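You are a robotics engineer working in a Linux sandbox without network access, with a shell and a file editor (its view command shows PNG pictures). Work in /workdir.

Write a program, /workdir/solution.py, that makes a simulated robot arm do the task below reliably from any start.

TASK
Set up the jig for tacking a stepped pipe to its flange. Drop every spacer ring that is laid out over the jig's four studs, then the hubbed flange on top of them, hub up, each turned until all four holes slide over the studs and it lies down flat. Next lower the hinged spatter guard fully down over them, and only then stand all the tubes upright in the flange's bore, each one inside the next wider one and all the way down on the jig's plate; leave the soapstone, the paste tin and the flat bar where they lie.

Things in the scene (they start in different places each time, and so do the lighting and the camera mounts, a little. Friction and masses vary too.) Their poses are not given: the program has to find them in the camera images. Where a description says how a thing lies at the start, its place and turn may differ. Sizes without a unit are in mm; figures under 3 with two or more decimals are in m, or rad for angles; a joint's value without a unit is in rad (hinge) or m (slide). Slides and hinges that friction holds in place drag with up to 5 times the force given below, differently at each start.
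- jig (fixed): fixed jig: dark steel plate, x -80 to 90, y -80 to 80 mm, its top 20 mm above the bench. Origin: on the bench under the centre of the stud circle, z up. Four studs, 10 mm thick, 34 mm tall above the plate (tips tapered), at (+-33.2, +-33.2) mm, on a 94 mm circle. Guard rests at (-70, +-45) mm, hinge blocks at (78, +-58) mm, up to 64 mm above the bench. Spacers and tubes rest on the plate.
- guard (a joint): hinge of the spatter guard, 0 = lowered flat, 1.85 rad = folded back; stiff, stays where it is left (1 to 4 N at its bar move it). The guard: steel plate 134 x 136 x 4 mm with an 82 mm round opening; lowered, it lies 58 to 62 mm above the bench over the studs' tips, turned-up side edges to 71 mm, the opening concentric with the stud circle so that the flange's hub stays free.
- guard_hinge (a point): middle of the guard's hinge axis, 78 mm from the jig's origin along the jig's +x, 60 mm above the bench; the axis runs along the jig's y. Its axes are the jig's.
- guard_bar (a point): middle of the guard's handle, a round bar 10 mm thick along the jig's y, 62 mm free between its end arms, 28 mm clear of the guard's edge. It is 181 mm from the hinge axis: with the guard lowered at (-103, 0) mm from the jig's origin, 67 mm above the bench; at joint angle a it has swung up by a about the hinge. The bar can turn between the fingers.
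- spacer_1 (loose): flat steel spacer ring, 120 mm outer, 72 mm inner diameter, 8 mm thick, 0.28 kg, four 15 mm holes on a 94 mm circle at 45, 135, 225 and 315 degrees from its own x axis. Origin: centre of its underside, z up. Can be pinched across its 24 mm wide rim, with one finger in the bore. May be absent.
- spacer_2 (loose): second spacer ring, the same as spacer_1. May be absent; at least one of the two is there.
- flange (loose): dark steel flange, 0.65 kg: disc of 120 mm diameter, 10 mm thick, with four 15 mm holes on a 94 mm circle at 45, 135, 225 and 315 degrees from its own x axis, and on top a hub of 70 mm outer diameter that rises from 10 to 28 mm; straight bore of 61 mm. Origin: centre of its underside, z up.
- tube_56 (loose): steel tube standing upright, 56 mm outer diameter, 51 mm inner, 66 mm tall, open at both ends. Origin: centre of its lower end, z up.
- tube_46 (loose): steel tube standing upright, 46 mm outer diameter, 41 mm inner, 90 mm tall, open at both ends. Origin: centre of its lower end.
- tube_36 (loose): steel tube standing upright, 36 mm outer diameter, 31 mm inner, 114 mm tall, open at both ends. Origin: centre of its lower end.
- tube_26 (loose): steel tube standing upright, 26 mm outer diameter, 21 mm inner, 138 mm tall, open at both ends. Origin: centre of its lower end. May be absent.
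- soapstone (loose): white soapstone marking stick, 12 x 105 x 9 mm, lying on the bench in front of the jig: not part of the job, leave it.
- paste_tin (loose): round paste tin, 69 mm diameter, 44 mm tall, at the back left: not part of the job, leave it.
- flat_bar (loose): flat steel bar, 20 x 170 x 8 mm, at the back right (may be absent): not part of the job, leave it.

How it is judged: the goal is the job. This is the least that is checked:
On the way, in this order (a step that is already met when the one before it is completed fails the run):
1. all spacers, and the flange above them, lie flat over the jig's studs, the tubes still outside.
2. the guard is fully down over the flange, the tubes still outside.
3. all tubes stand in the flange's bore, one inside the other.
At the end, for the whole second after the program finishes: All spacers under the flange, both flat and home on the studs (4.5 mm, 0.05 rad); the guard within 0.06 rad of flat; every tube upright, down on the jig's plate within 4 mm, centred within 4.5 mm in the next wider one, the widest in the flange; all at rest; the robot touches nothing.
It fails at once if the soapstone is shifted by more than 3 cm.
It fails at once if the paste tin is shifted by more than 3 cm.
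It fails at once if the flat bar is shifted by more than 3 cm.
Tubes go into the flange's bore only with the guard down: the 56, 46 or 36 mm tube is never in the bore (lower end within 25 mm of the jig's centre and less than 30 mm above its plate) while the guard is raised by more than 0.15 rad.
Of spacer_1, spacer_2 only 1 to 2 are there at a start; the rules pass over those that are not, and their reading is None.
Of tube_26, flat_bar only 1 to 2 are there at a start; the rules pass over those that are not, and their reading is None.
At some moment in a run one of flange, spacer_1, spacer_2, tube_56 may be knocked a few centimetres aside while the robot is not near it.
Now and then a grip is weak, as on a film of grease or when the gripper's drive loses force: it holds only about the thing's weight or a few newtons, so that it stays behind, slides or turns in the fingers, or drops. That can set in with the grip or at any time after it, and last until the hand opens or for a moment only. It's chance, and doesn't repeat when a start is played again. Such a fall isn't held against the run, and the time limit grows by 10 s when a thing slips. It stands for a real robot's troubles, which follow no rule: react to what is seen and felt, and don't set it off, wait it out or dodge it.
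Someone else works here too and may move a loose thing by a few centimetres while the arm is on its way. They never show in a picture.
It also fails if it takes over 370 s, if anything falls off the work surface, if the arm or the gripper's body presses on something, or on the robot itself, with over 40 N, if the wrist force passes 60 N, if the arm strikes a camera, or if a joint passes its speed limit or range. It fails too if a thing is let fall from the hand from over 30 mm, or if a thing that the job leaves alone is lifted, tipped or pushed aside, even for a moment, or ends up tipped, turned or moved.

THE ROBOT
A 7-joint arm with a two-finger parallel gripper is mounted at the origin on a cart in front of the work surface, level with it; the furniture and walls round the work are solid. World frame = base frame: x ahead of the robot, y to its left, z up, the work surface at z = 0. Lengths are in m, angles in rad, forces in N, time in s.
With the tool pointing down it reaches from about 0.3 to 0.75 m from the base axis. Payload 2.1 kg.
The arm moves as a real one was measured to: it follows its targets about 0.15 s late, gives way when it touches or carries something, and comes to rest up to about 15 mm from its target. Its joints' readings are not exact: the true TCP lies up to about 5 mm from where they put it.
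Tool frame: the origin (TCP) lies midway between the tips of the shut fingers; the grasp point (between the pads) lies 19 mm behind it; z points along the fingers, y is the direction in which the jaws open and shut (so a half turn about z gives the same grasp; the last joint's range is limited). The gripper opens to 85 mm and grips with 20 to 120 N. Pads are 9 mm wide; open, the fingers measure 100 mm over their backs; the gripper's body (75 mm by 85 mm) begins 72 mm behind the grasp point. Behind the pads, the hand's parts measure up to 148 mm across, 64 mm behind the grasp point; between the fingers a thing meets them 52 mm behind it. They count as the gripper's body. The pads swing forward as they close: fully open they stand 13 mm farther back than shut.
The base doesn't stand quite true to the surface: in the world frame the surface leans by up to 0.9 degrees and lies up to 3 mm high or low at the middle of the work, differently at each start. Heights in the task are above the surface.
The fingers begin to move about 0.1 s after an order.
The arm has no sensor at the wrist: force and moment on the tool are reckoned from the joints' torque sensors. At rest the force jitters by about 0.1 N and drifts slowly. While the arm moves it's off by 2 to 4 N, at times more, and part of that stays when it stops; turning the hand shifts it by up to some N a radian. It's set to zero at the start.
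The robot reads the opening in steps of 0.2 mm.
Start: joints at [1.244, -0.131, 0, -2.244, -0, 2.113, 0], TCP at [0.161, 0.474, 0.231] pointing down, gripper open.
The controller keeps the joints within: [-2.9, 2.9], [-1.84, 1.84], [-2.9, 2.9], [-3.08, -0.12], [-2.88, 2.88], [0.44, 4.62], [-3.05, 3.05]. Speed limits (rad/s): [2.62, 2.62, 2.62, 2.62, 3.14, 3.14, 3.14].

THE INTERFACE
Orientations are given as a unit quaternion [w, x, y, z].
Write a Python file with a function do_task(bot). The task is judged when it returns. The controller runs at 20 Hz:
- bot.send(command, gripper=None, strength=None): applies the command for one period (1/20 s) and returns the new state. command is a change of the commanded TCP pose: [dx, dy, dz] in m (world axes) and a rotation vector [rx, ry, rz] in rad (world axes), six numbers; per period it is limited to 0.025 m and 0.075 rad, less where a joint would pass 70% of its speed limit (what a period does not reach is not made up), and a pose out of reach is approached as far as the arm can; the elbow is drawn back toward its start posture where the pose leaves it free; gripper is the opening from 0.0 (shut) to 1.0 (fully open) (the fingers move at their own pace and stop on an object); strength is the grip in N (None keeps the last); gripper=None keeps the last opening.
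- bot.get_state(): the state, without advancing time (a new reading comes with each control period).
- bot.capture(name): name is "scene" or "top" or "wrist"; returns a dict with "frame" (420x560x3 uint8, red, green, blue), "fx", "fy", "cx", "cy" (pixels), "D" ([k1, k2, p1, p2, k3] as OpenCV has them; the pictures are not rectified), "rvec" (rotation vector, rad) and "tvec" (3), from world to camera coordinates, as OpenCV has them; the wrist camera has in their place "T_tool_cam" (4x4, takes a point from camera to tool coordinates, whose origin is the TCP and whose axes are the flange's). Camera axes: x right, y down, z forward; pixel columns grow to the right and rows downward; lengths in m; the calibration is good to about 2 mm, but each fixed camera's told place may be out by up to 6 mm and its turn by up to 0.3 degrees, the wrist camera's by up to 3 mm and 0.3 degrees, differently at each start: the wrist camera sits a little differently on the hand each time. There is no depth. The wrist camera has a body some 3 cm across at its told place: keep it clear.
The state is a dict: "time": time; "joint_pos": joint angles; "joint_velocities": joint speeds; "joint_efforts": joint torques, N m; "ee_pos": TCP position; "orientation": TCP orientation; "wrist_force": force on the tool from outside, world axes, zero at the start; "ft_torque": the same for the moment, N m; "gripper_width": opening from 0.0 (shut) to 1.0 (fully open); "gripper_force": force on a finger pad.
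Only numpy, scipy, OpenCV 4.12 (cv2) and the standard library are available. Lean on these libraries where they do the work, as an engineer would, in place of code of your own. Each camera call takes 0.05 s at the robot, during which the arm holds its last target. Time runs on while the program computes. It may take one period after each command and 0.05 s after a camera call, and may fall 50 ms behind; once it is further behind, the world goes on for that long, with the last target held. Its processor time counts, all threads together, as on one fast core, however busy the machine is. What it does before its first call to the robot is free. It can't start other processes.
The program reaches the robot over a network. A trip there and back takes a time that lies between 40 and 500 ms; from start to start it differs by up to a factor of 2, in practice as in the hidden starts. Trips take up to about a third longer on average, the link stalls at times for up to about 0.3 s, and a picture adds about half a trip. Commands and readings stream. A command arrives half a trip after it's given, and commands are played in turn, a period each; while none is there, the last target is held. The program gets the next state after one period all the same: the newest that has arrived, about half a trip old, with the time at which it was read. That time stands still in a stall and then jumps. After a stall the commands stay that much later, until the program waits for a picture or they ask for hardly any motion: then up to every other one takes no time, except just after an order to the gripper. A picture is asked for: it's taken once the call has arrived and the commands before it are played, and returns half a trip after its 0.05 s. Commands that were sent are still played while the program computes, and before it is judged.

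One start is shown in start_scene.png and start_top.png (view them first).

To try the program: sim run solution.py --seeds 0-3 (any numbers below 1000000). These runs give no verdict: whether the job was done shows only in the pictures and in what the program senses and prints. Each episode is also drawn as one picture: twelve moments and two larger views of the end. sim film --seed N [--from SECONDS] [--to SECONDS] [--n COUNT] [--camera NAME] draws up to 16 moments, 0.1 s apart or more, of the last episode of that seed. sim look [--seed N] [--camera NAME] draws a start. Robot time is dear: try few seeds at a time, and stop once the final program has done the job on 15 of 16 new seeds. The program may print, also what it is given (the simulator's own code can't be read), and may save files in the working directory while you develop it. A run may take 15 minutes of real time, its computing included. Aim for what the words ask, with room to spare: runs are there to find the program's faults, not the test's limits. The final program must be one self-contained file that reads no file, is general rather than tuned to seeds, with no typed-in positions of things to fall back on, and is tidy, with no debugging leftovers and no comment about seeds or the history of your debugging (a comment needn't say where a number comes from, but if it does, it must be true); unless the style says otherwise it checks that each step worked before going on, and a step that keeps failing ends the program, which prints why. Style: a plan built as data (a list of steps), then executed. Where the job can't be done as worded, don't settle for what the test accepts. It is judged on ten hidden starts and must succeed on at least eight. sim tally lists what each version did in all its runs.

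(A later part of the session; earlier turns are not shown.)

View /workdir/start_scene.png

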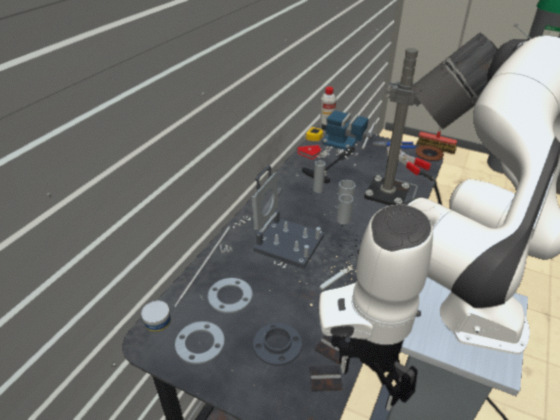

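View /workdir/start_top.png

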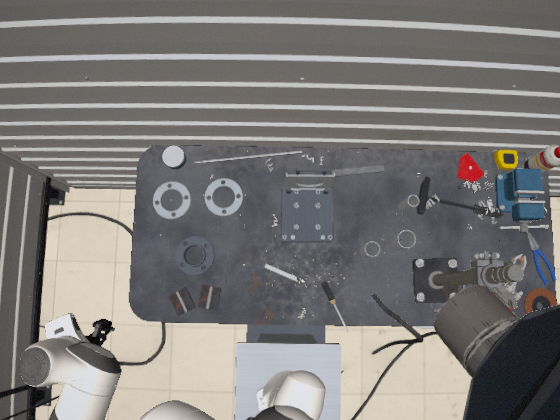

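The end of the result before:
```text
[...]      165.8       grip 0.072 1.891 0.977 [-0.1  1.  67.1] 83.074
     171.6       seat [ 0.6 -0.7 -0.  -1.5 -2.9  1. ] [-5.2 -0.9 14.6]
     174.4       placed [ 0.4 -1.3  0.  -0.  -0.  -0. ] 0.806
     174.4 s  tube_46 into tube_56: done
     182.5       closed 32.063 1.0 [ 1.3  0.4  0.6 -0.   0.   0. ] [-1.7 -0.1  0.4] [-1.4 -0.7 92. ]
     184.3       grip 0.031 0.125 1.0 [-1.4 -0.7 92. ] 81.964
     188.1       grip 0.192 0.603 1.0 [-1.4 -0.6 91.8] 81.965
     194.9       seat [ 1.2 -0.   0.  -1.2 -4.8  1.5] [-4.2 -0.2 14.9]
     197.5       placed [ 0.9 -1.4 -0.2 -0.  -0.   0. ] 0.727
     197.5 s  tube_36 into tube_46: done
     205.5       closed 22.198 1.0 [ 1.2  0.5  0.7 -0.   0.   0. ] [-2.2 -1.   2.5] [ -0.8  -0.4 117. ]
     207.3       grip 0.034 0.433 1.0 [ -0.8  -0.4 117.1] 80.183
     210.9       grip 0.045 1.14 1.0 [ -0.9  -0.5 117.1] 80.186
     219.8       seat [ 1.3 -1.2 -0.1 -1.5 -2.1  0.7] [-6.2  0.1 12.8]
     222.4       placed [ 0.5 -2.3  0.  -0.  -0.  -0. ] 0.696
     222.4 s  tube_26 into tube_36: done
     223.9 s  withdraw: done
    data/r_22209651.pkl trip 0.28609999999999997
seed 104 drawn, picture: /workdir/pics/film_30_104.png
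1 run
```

```bash
cd /workdir && md5sum solution.py; cat > dev/b.sh <<'E'
a=$1
(sim run solution.py --seeds $a-$((a+1)) > f_$a.txt 2>&1 &  sim run solution.py --seeds $((a+2))-$((a+3)) > f_$((a+2)).txt 2>&1; wait)
cat f_$a.txt f_$((a+2)).txt | grep -vE "(studs|down|flange|tube_..|survey): done"
python3 - $a <<'P'
import sys,glob,cv2,numpy as np,os
a=int(sys.argv[1]);ims=[]
for s in range(a,a+4):
    im=cv2.imread(max(glob.glob(f'pics/film_*_{s}.png'),key=os.path.getmtime))[675:].copy();cv2.putText(im,str(s),(480,30),0,1,(0,0,255),2);ims.append(im)
cv2.imwrite('pics/ends.png',cv2.resize(np.vstack([np.hstack(ims[:2]),np.hstack(ims[2:])]),None,fx=.8,fy=.8,interpolation=cv2.INTER_AREA))
P
E
bash dev/b.sh 200
```

View /workdir/pics/ends.png

```text
9213f5a3e9ef6f8972ed9ebe8e20ca72  solution.py
seed 200: ran (199.27 s, 2.57 s of it while the program computed)
  peaks (forces smoothed over 0.04 s; joint_speed as a share of its limit): {'wrist_N': 26.44, 'joint_speed': 0.4}
  printed:
      26.8 s  found spacer, flange, paste tin, tube_56, tube_46, tube_36, tube_26; guard at 1.74 rad
     197.6 s  withdraw: done
seed 201: ran (183.98 s, 2.59 s of it while the program computed)
  peaks (forces smoothed over 0.04 s; joint_speed as a share of its limit): {'wrist_N': 26.18, 'joint_speed': 0.51}; upsets: ['spacer_2 knocked at 10.5 s']
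  printed:
      25.3 s  found spacer, spacer, flange, paste tin, tube_56, tube_46, tube_36; guard at 1.77 rad
     182.5 s  withdraw: done
seed 200 drawn, picture: /workdir/pics/film_32_200.png
seed 201 drawn, picture: /workdir/pics/film_32_201.png
2 run
seed 202: ran (188.01 s, 2.83 s of it while the program computed)
  peaks (forces smoothed over 0.04 s; joint_speed as a share of its limit): {'wrist_N': 28.33, 'joint_speed': 0.4}; upsets: ['flange knocked at 32.6 s']
  printed:
      25.6 s  found spacer, spacer, flange, paste tin, tube_56, tube_46, tube_36; guard at 1.68 rad
     186.4 s  withdraw: done
seed 203: ran (196.23 s, 2.77 s of it while the program computed)
  peaks (forces smoothed over 0.04 s; joint_speed as a share of its limit): {'wrist_N': 28.3, 'joint_speed': 0.45}; upsets: ['tube_56 knocked at 14.2 s', 'spacer_1 was moved 23 mm at 40.0 s']
  printed:
      25.0 s  found spacer, spacer, flange, paste tin, tube_56, tube_46, tube_36, tube_26; guard at 1.68 rad
     194.7 s  withdraw: done
seed 202 drawn, picture: /workdir/pics/film_34_202.png
seed 203 drawn, picture: /workdir/pics/film_34_203.png
2 run
```

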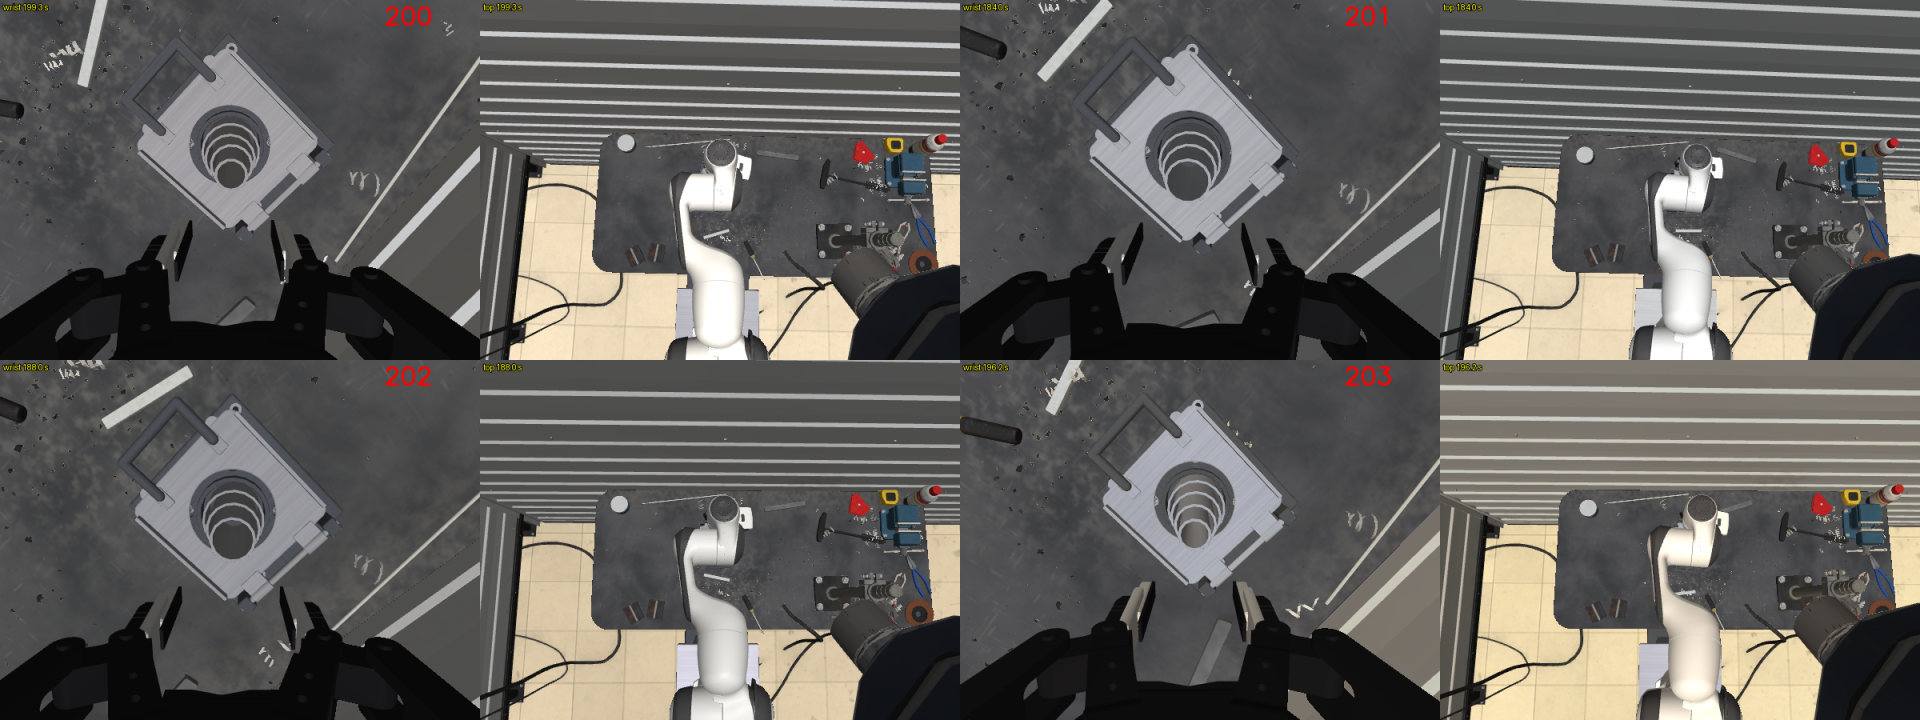

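```bash
cd /workdir && bash dev/b.sh 204
```

View /workdir/pics/ends.png

```text
seed 204: ran (177.66 s, 2.8 s of it while the program computed)
  peaks (forces smoothed over 0.04 s; joint_speed as a share of its limit): {'wrist_N': 29.21, 'joint_speed': 0.38}; upsets: ['flange knocked at 23.1 s']
  printed:
      24.7 s  found spacer, spacer, flange, paste tin, tube_56, tube_46, tube_36; guard at 1.60 rad
     176.2 s  withdraw: done
seed 205: ran (239.18 s, 3.52 s of it while the program computed)
  peaks (forces smoothed over 0.04 s; joint_speed as a share of its limit): {'wrist_N': 18.35, 'joint_speed': 0.53}; upsets: ['flange knocked at 13.0 s', 'spacer_1 was moved 21 mm at 30.4 s']
  printed:
      26.5 s  found spacer, spacer, flange, paste tin, tube_56, tube_46, tube_36, tube_26; guard at 1.70 rad
      66.5 s  spacer onto the studs: it fell out of the fingers
     161.0 s  tube_46 into tube_56: it fell out of the fingers
     237.5 s  withdraw: done
seed 204 drawn, picture: /workdir/pics/film_38_204.png
seed 205 drawn, picture: /workdir/pics/film_38_205.png
2 run
seed 206: ran (206.37 s, 2.79 s of it while the program computed)
  peaks (forces smoothed over 0.04 s; joint_speed as a share of its limit): {'wrist_N': 21.94, 'joint_speed': 0.4}; upsets: ['spacer_1 was moved 22 mm at 28.2 s', 'spacer_2 knocked at 72.5 s']
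  printed:
      24.1 s  found spacer, spacer, flange, paste tin, tube_56, tube_46, tube_36, tube_26; guard at 1.80 rad
     117.3 s  tube_56 into flange: it fell out of the fingers
     204.9 s  withdraw: done
seed 207: ran (192.01 s, 2.77 s of it while the program computed)
  peaks (forces smoothed over 0.04 s; joint_speed as a share of its limit): {'wrist_N': 24.9, 'joint_speed': 0.44}; upsets: ['spacer_1 was moved 16 mm at 12.1 s', 'spacer_2 knocked at 56.8 s']
  printed:
      26.7 s  found spacer, spacer, flange, paste tin, tube_56, tube_46, tube_36; guard at 1.78 rad
     190.4 s  withdraw: done
seed 206 drawn, picture: /workdir/pics/film_36_206.png
seed 207 drawn, picture: /workdir/pics/film_36_207.png
2 run
```

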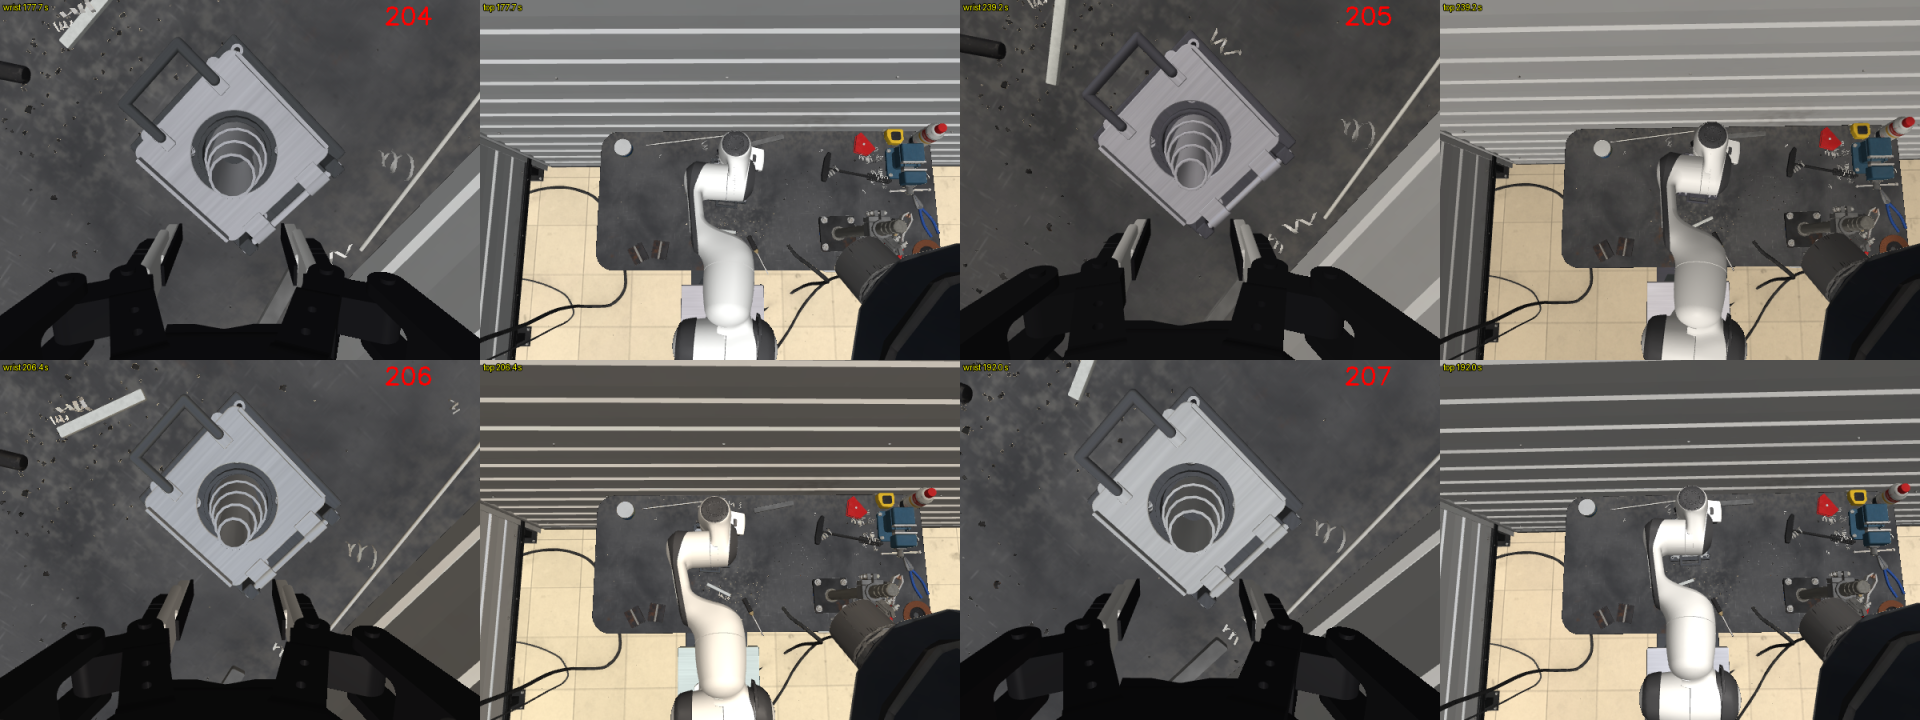

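```bash
cd /workdir && bash dev/b.sh 208
```

View /workdir/pics/ends.png

```text
seed 208: ran (190.66 s, 2.77 s of it while the program computed)
  peaks (forces smoothed over 0.04 s; joint_speed as a share of its limit): {'wrist_N': 24.69, 'joint_speed': 0.55}; upsets: ['flange knocked at 30.3 s']
  printed:
      25.1 s  found spacer, flange, paste tin, tube_56, tube_46, tube_36, tube_26; guard at 1.82 rad
     120.6 s  tube_46 into tube_56: it fell out of the fingers
     189.2 s  withdraw: done
seed 209: ran (195.21 s, 2.63 s of it while the program computed)
  peaks (forces smoothed over 0.04 s; joint_speed as a share of its limit): {'wrist_N': 29.51, 'joint_speed': 0.39}
  printed:
      26.6 s  found spacer, flange, paste tin, tube_56, tube_46, tube_36, tube_26; guard at 1.64 rad
     193.6 s  withdraw: done
seed 208 drawn, picture: /workdir/pics/film_42_208.png
seed 209 drawn, picture: /workdir/pics/film_42_209.png
2 run
seed 210: ran (191.57 s, 2.67 s of it while the program computed)
  peaks (forces smoothed over 0.04 s; joint_speed as a share of its limit): {'wrist_N': 28.39, 'joint_speed': 0.45}; upsets: ['spacer_1 was moved 23 mm at 30.1 s', 'spacer_1 knocked at 54.4 s']
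  printed:
      25.9 s  found spacer, spacer, flange, paste tin, tube_56, tube_46, tube_36; guard at 1.61 rad
     190.0 s  withdraw: done
seed 211: ran (153.45 s, 2.57 s of it while the program computed)
  peaks (forces smoothed over 0.04 s; joint_speed as a share of its limit): {'wrist_N': 24.51, 'joint_speed': 0.46}; upsets: ['tube_56 knocked at 27.2 s', 'spacer_2 was moved 22 mm at 29.1 s']
  printed:
      25.1 s  found spacer, flange, paste tin, tube_56, tube_46, tube_36; guard at 1.69 rad
     151.9 s  withdraw: done
seed 210 drawn, picture: /workdir/pics/film_41_210.png
seed 211 drawn, picture: /workdir/pics/film_41_211.png
2 run
```

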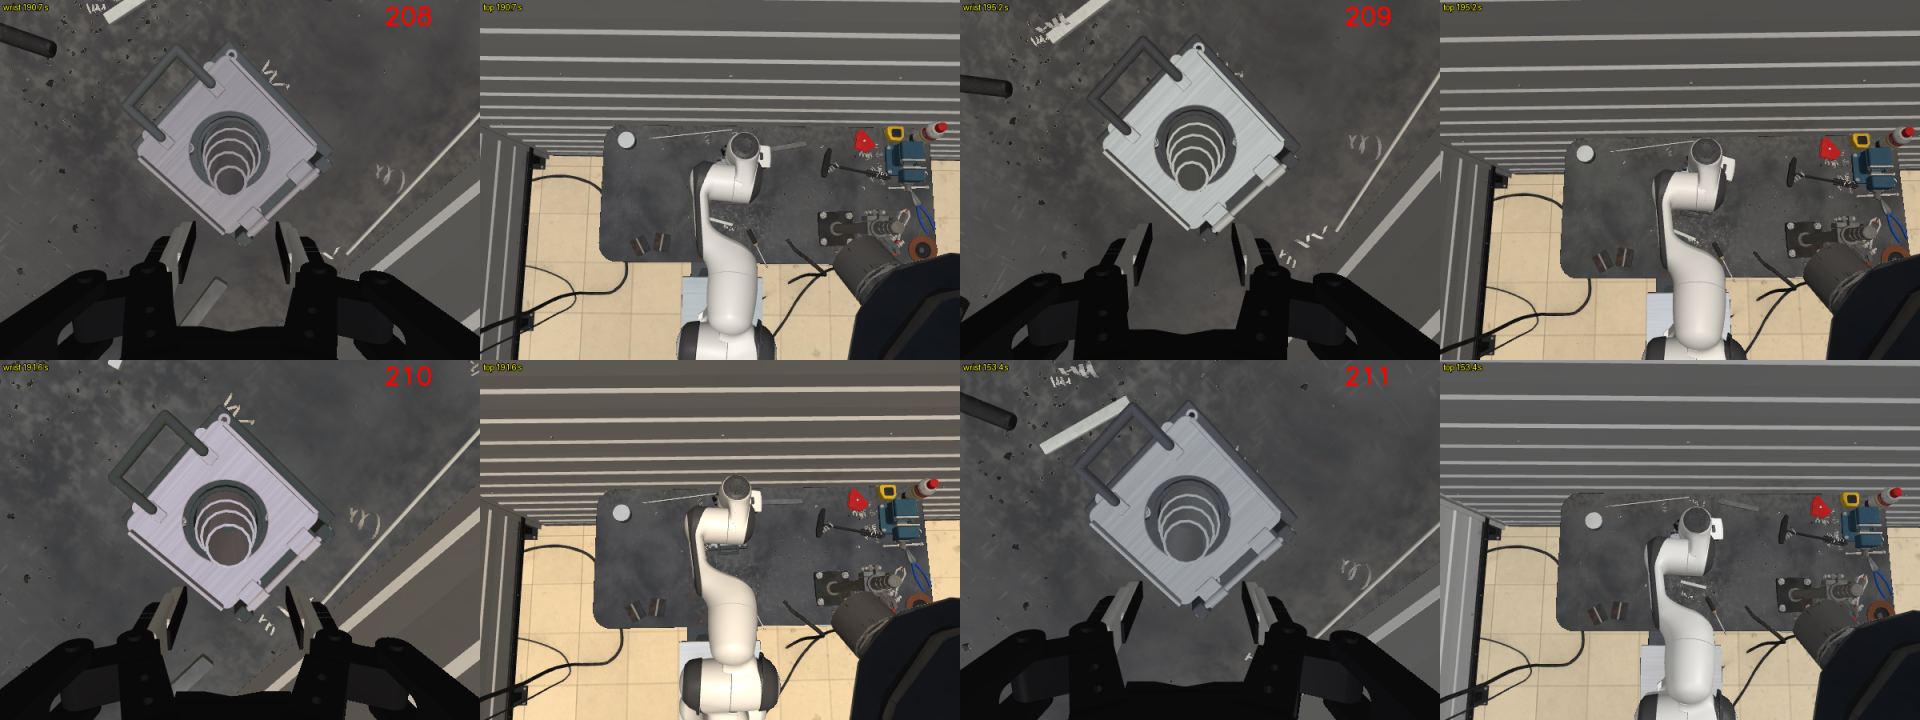

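```bash
cd /workdir && bash dev/b.sh 212; md5sum solution.py; sim tally | tail -12
```

View /workdir/pics/ends.png

```text
seed 212: ran (184.62 s, 2.64 s of it while the program computed)
  peaks (forces smoothed over 0.04 s; joint_speed as a share of its limit): {'wrist_N': 24.18, 'joint_speed': 0.41}
  printed:
      25.1 s  found spacer, flange, paste tin, tube_56, tube_46, tube_36, tube_26; guard at 1.65 rad
     183.1 s  withdraw: done
seed 213: ran (181.8 s, 2.74 s of it while the program computed)
  peaks (forces smoothed over 0.04 s; joint_speed as a share of its limit): {'wrist_N': 20.31, 'joint_speed': 0.46}
  printed:
      24.2 s  found spacer, flange, paste tin, tube_56, tube_46, tube_36, tube_26; guard at 1.70 rad
     180.3 s  withdraw: done
seed 212 drawn, picture: /workdir/pics/film_44_212.png
seed 213 drawn, picture: /workdir/pics/film_44_213.png
2 run
seed 214: ran (188.01 s, 2.79 s of it while the program computed)
  peaks (forces smoothed over 0.04 s; joint_speed as a share of its limit): {'wrist_N': 22.85, 'joint_speed': 0.4}; upsets: ['tube_56 knocked at 21.2 s', 'spacer_2 was moved 24 mm at 33.0 s']
  printed:
      26.8 s  found spacer, flange, paste tin, tube_56, tube_46, tube_36, tube_26; guard at 1.72 rad
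     186.5 s  withdraw: done
seed 215: ran (187.87 s, 2.55 s of it while the program computed)
  peaks (forces smoothed over 0.04 s; joint_speed as a share of its limit): {'wrist_N': 27.43, 'joint_speed': 0.4}; upsets: ['spacer_1 was moved 25 mm at 28.9 s', 'flange knocked at 76.1 s']
  printed:
      25.0 s  found spacer, flange, paste tin, tube_56, tube_46, tube_36, tube_26; guard at 1.74 rad
     186.3 s  withdraw: done
seed 214 drawn, picture: /workdir/pics/film_46_214.png
seed 215 drawn, picture: /workdir/pics/film_46_215.png
2 run
9213f5a3e9ef6f8972ed9ebe8e20ca72  solution.py
version 1, dev/p0.py: 1 runs, on seeds 0; peak wrist force 0 N, highest fall 0 mm, largest shift of a thing to be left alone 0 mm
version 2, dev/p1.py: 1 runs, on seeds 5; peak wrist force 3 N, highest fall 0 mm, largest shift of a thing to be left alone 0 mm
version 3, dev/p2.py: 3 runs, on seeds 2-4; peak wrist force 3 N, highest fall 0 mm, largest shift of a thing to be left alone 0 mm
version 4, dev/run.py: 14 runs, on seeds 5-10,20-22,102,104; peak wrist force 36 N, highest fall 5 mm, largest shift of a thing to be left alone 0 mm
version 5, dev/drop_rings.py: 2 runs, on seeds 11; peak wrist force 26 N, highest fall 41 mm, largest shift of a thing to be left alone 0 mm
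version 6, dev/drop_tubes.py: 1 runs, on seeds 12; peak wrist force 33 N, highest fall 132 mm, largest shift of a thing to be left alone 0 mm
version 7, dev/injB.py: 1 runs, on seeds 11; peak wrist force 35 N, highest fall 112 mm, largest shift of a thing to be left alone 0 mm
version 8, dev/injA.py: 1 runs, on seeds 13; peak wrist force 31 N, highest fall 98 mm, largest shift of a thing to be left alone 0 mm
version 9, dev/injB.py: 2 runs, on seeds 23-24; peak wrist force 46 N, highest fall 544 mm, largest shift of a thing to be left alone 26 mm
version 10, solution.py: 4 runs, on seeds 100-103; peak wrist force 38 N, highest fall 0 mm, largest shift of a thing to be left alone 0 mm
version 11, solution.py as it stands: 16 runs, on seeds 200-215; peak wrist force 30 N, highest fall 0 mm, largest shift of a thing to be left alone 0 mm
```

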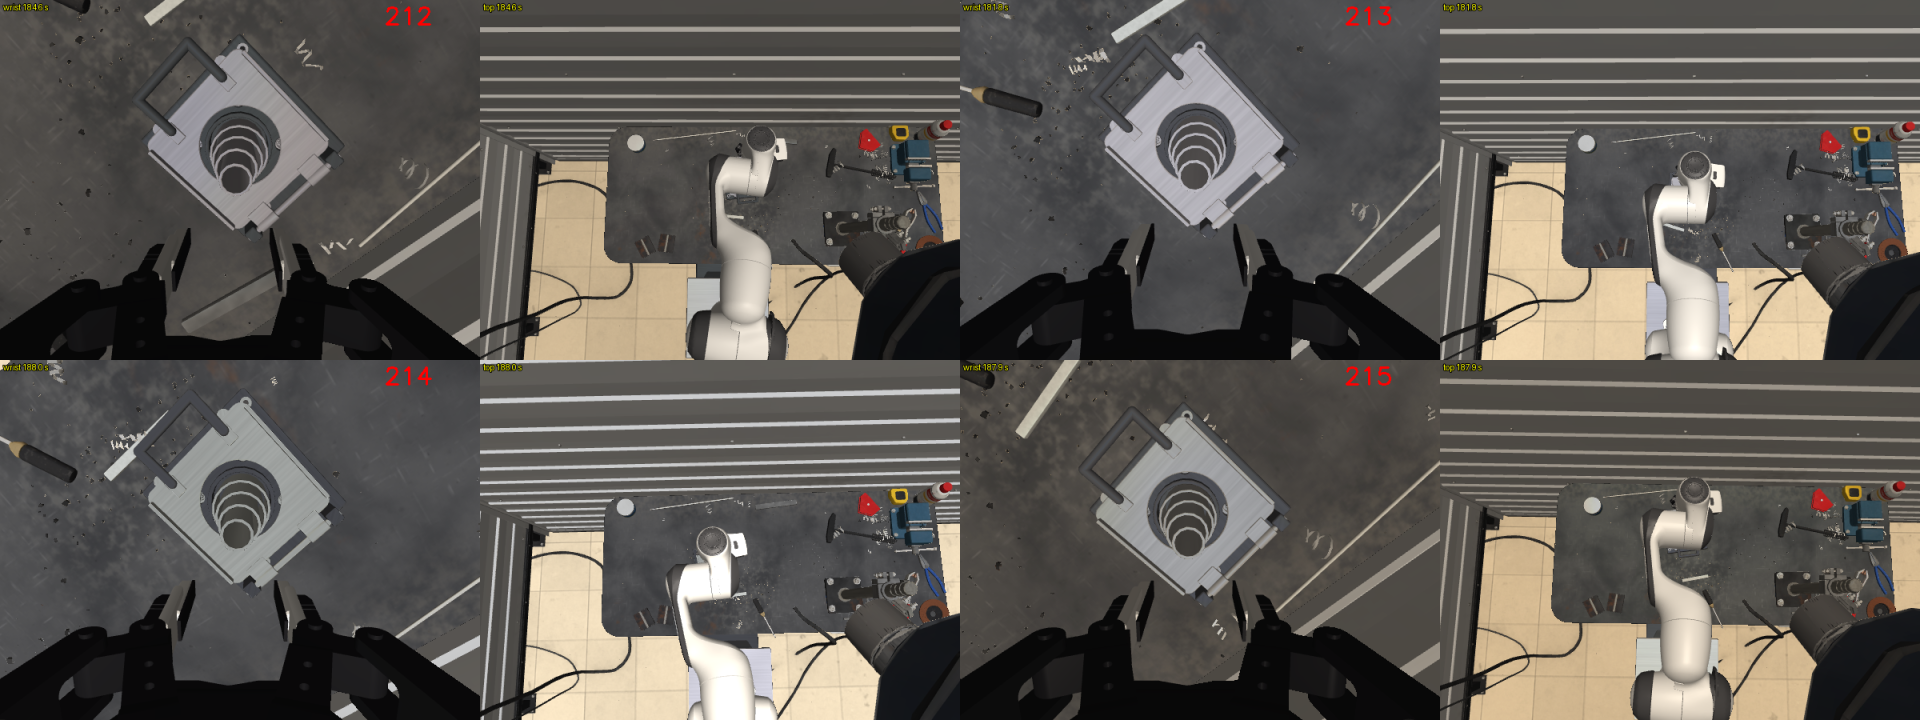

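```bash
cd /workdir && grep -niE "seed|debug|DBG|open\(|pickle|TODO" solution.py; python3 -m pyflakes solution.py; wc -l solution.py; grep -n "#" solution.py | grep -v -- "----" | cut -c1-150; cat f_2*.txt | grep -c "withdraw: done"; cat f_2*.txt | grep -E " s  " | grep -vE ": done|found"
```

```text
1246 solution.py
140:# The tubes are faceted, so that their rims look a little smaller than their nominal size.
146:# Outline of the right half of the hand in the wrist picture (pixels from the middle
147:# column, row), with the fingers 0.3 open and fully open.
236:# How far a fit may stray from its first guess: shift and turn in the thing's frame.
352:            facing = min(1.0, abs(sight[2]) / norm(sight) / 0.3)  # seen edge-on, any line would fit
356:    if angle < 0.2:  # from above the two rims look alike: go by the height of the bright top face
368:# Modified Denavit-Hartenberg rows (a, d, alpha); the last one reaches to the TCP.
372:# True joint angles less the readings, from a camera calibration of this arm.
374:# The arm behaves as springs in the joints and at the tool, held back by dry friction (N m).
433:        self.sliding = np.zeros(7)  # the way each joint is being pushed, -1..1
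436:        self.least_opening = 0.0  # below this, the thing held is gone
490:        # With the hand at a slant, the wrist's joints have to turn faster for the same motion.
529:            # Once stopped, the hand is not pulled up again: that would reverse the joints.
572:    width: float  # across the place where it is gripped
573:    tips: float  # height of the fingertips above its underside when it is gripped
574:    gap: float  # room on either side between it and the pads before and after the grip
575:    aside: float = 0.0  # of the grip from its axis
577:    jaw_turn: float = 0.0  # of the hand from the hole pattern
578:    lying: Shape = None  # how it looks when it has fallen over
586:# Turned by this much, the fingers miss the studs and the wrist misses the raised guard.
601:    home: np.ndarray = None  # where it last stood level on the bench
603:    handled: bool = False  # has been in the hand, and so may have ended up anywhere
604:    lying: np.ndarray = None  # its outline's pose, if it is a tube that has fallen over
605:    blocked: list = field(default_factory=list)  # yaws at which the fingers met something
678:# The room: the wall behind the bench, the extractor's hood and post (x, y, bottom, radius),
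679:# and the corners of the area over which the open hand may be held to take a picture.
721:        self.held = None  # the thing in the hand
722:        self.in_hand = None  # and its pose in the tool's frame
723:        self.fit_bias = None  # by how much a free fit was off while it still lay level
724:        self.tip_error = 0.0  # how much farther the fingers reach than the camera would have it
908:                # The guard's own edges look a little like a tube: a faint one there is the last resort.
1001:        feel = on_bench and kind.tips == 0  # so thin that the fingers go down to the bench
1013:        if kind.holed:  # closing on the faceted hub can roll the flange towards the edge of the pads
1032:        # A tube's rim shows its lean only roughly, so a small change in it is taken for noise.
1067:        if arm.opening > 2.5 * MM:  # it hangs from the fingers: lower it where it is
1098:        # The wrist ends up leaning to the left, away from the jig.
1151:        if tube.handled and not outer.kind.holed:  # the last try may have shifted the wider tube
1179:        slowest = 0.03 / (arm.trip + 0.2)  # the later its landing is felt, the slower it must be
16
      66.5 s  spacer onto the studs: it fell out of the fingers
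     161.0 s  tube_46 into tube_56: it fell out of the fingers
     117.3 s  tube_56 into flange: it fell out of the fingers
     120.6 s  tube_46 into tube_56: it fell out of the fingers
```

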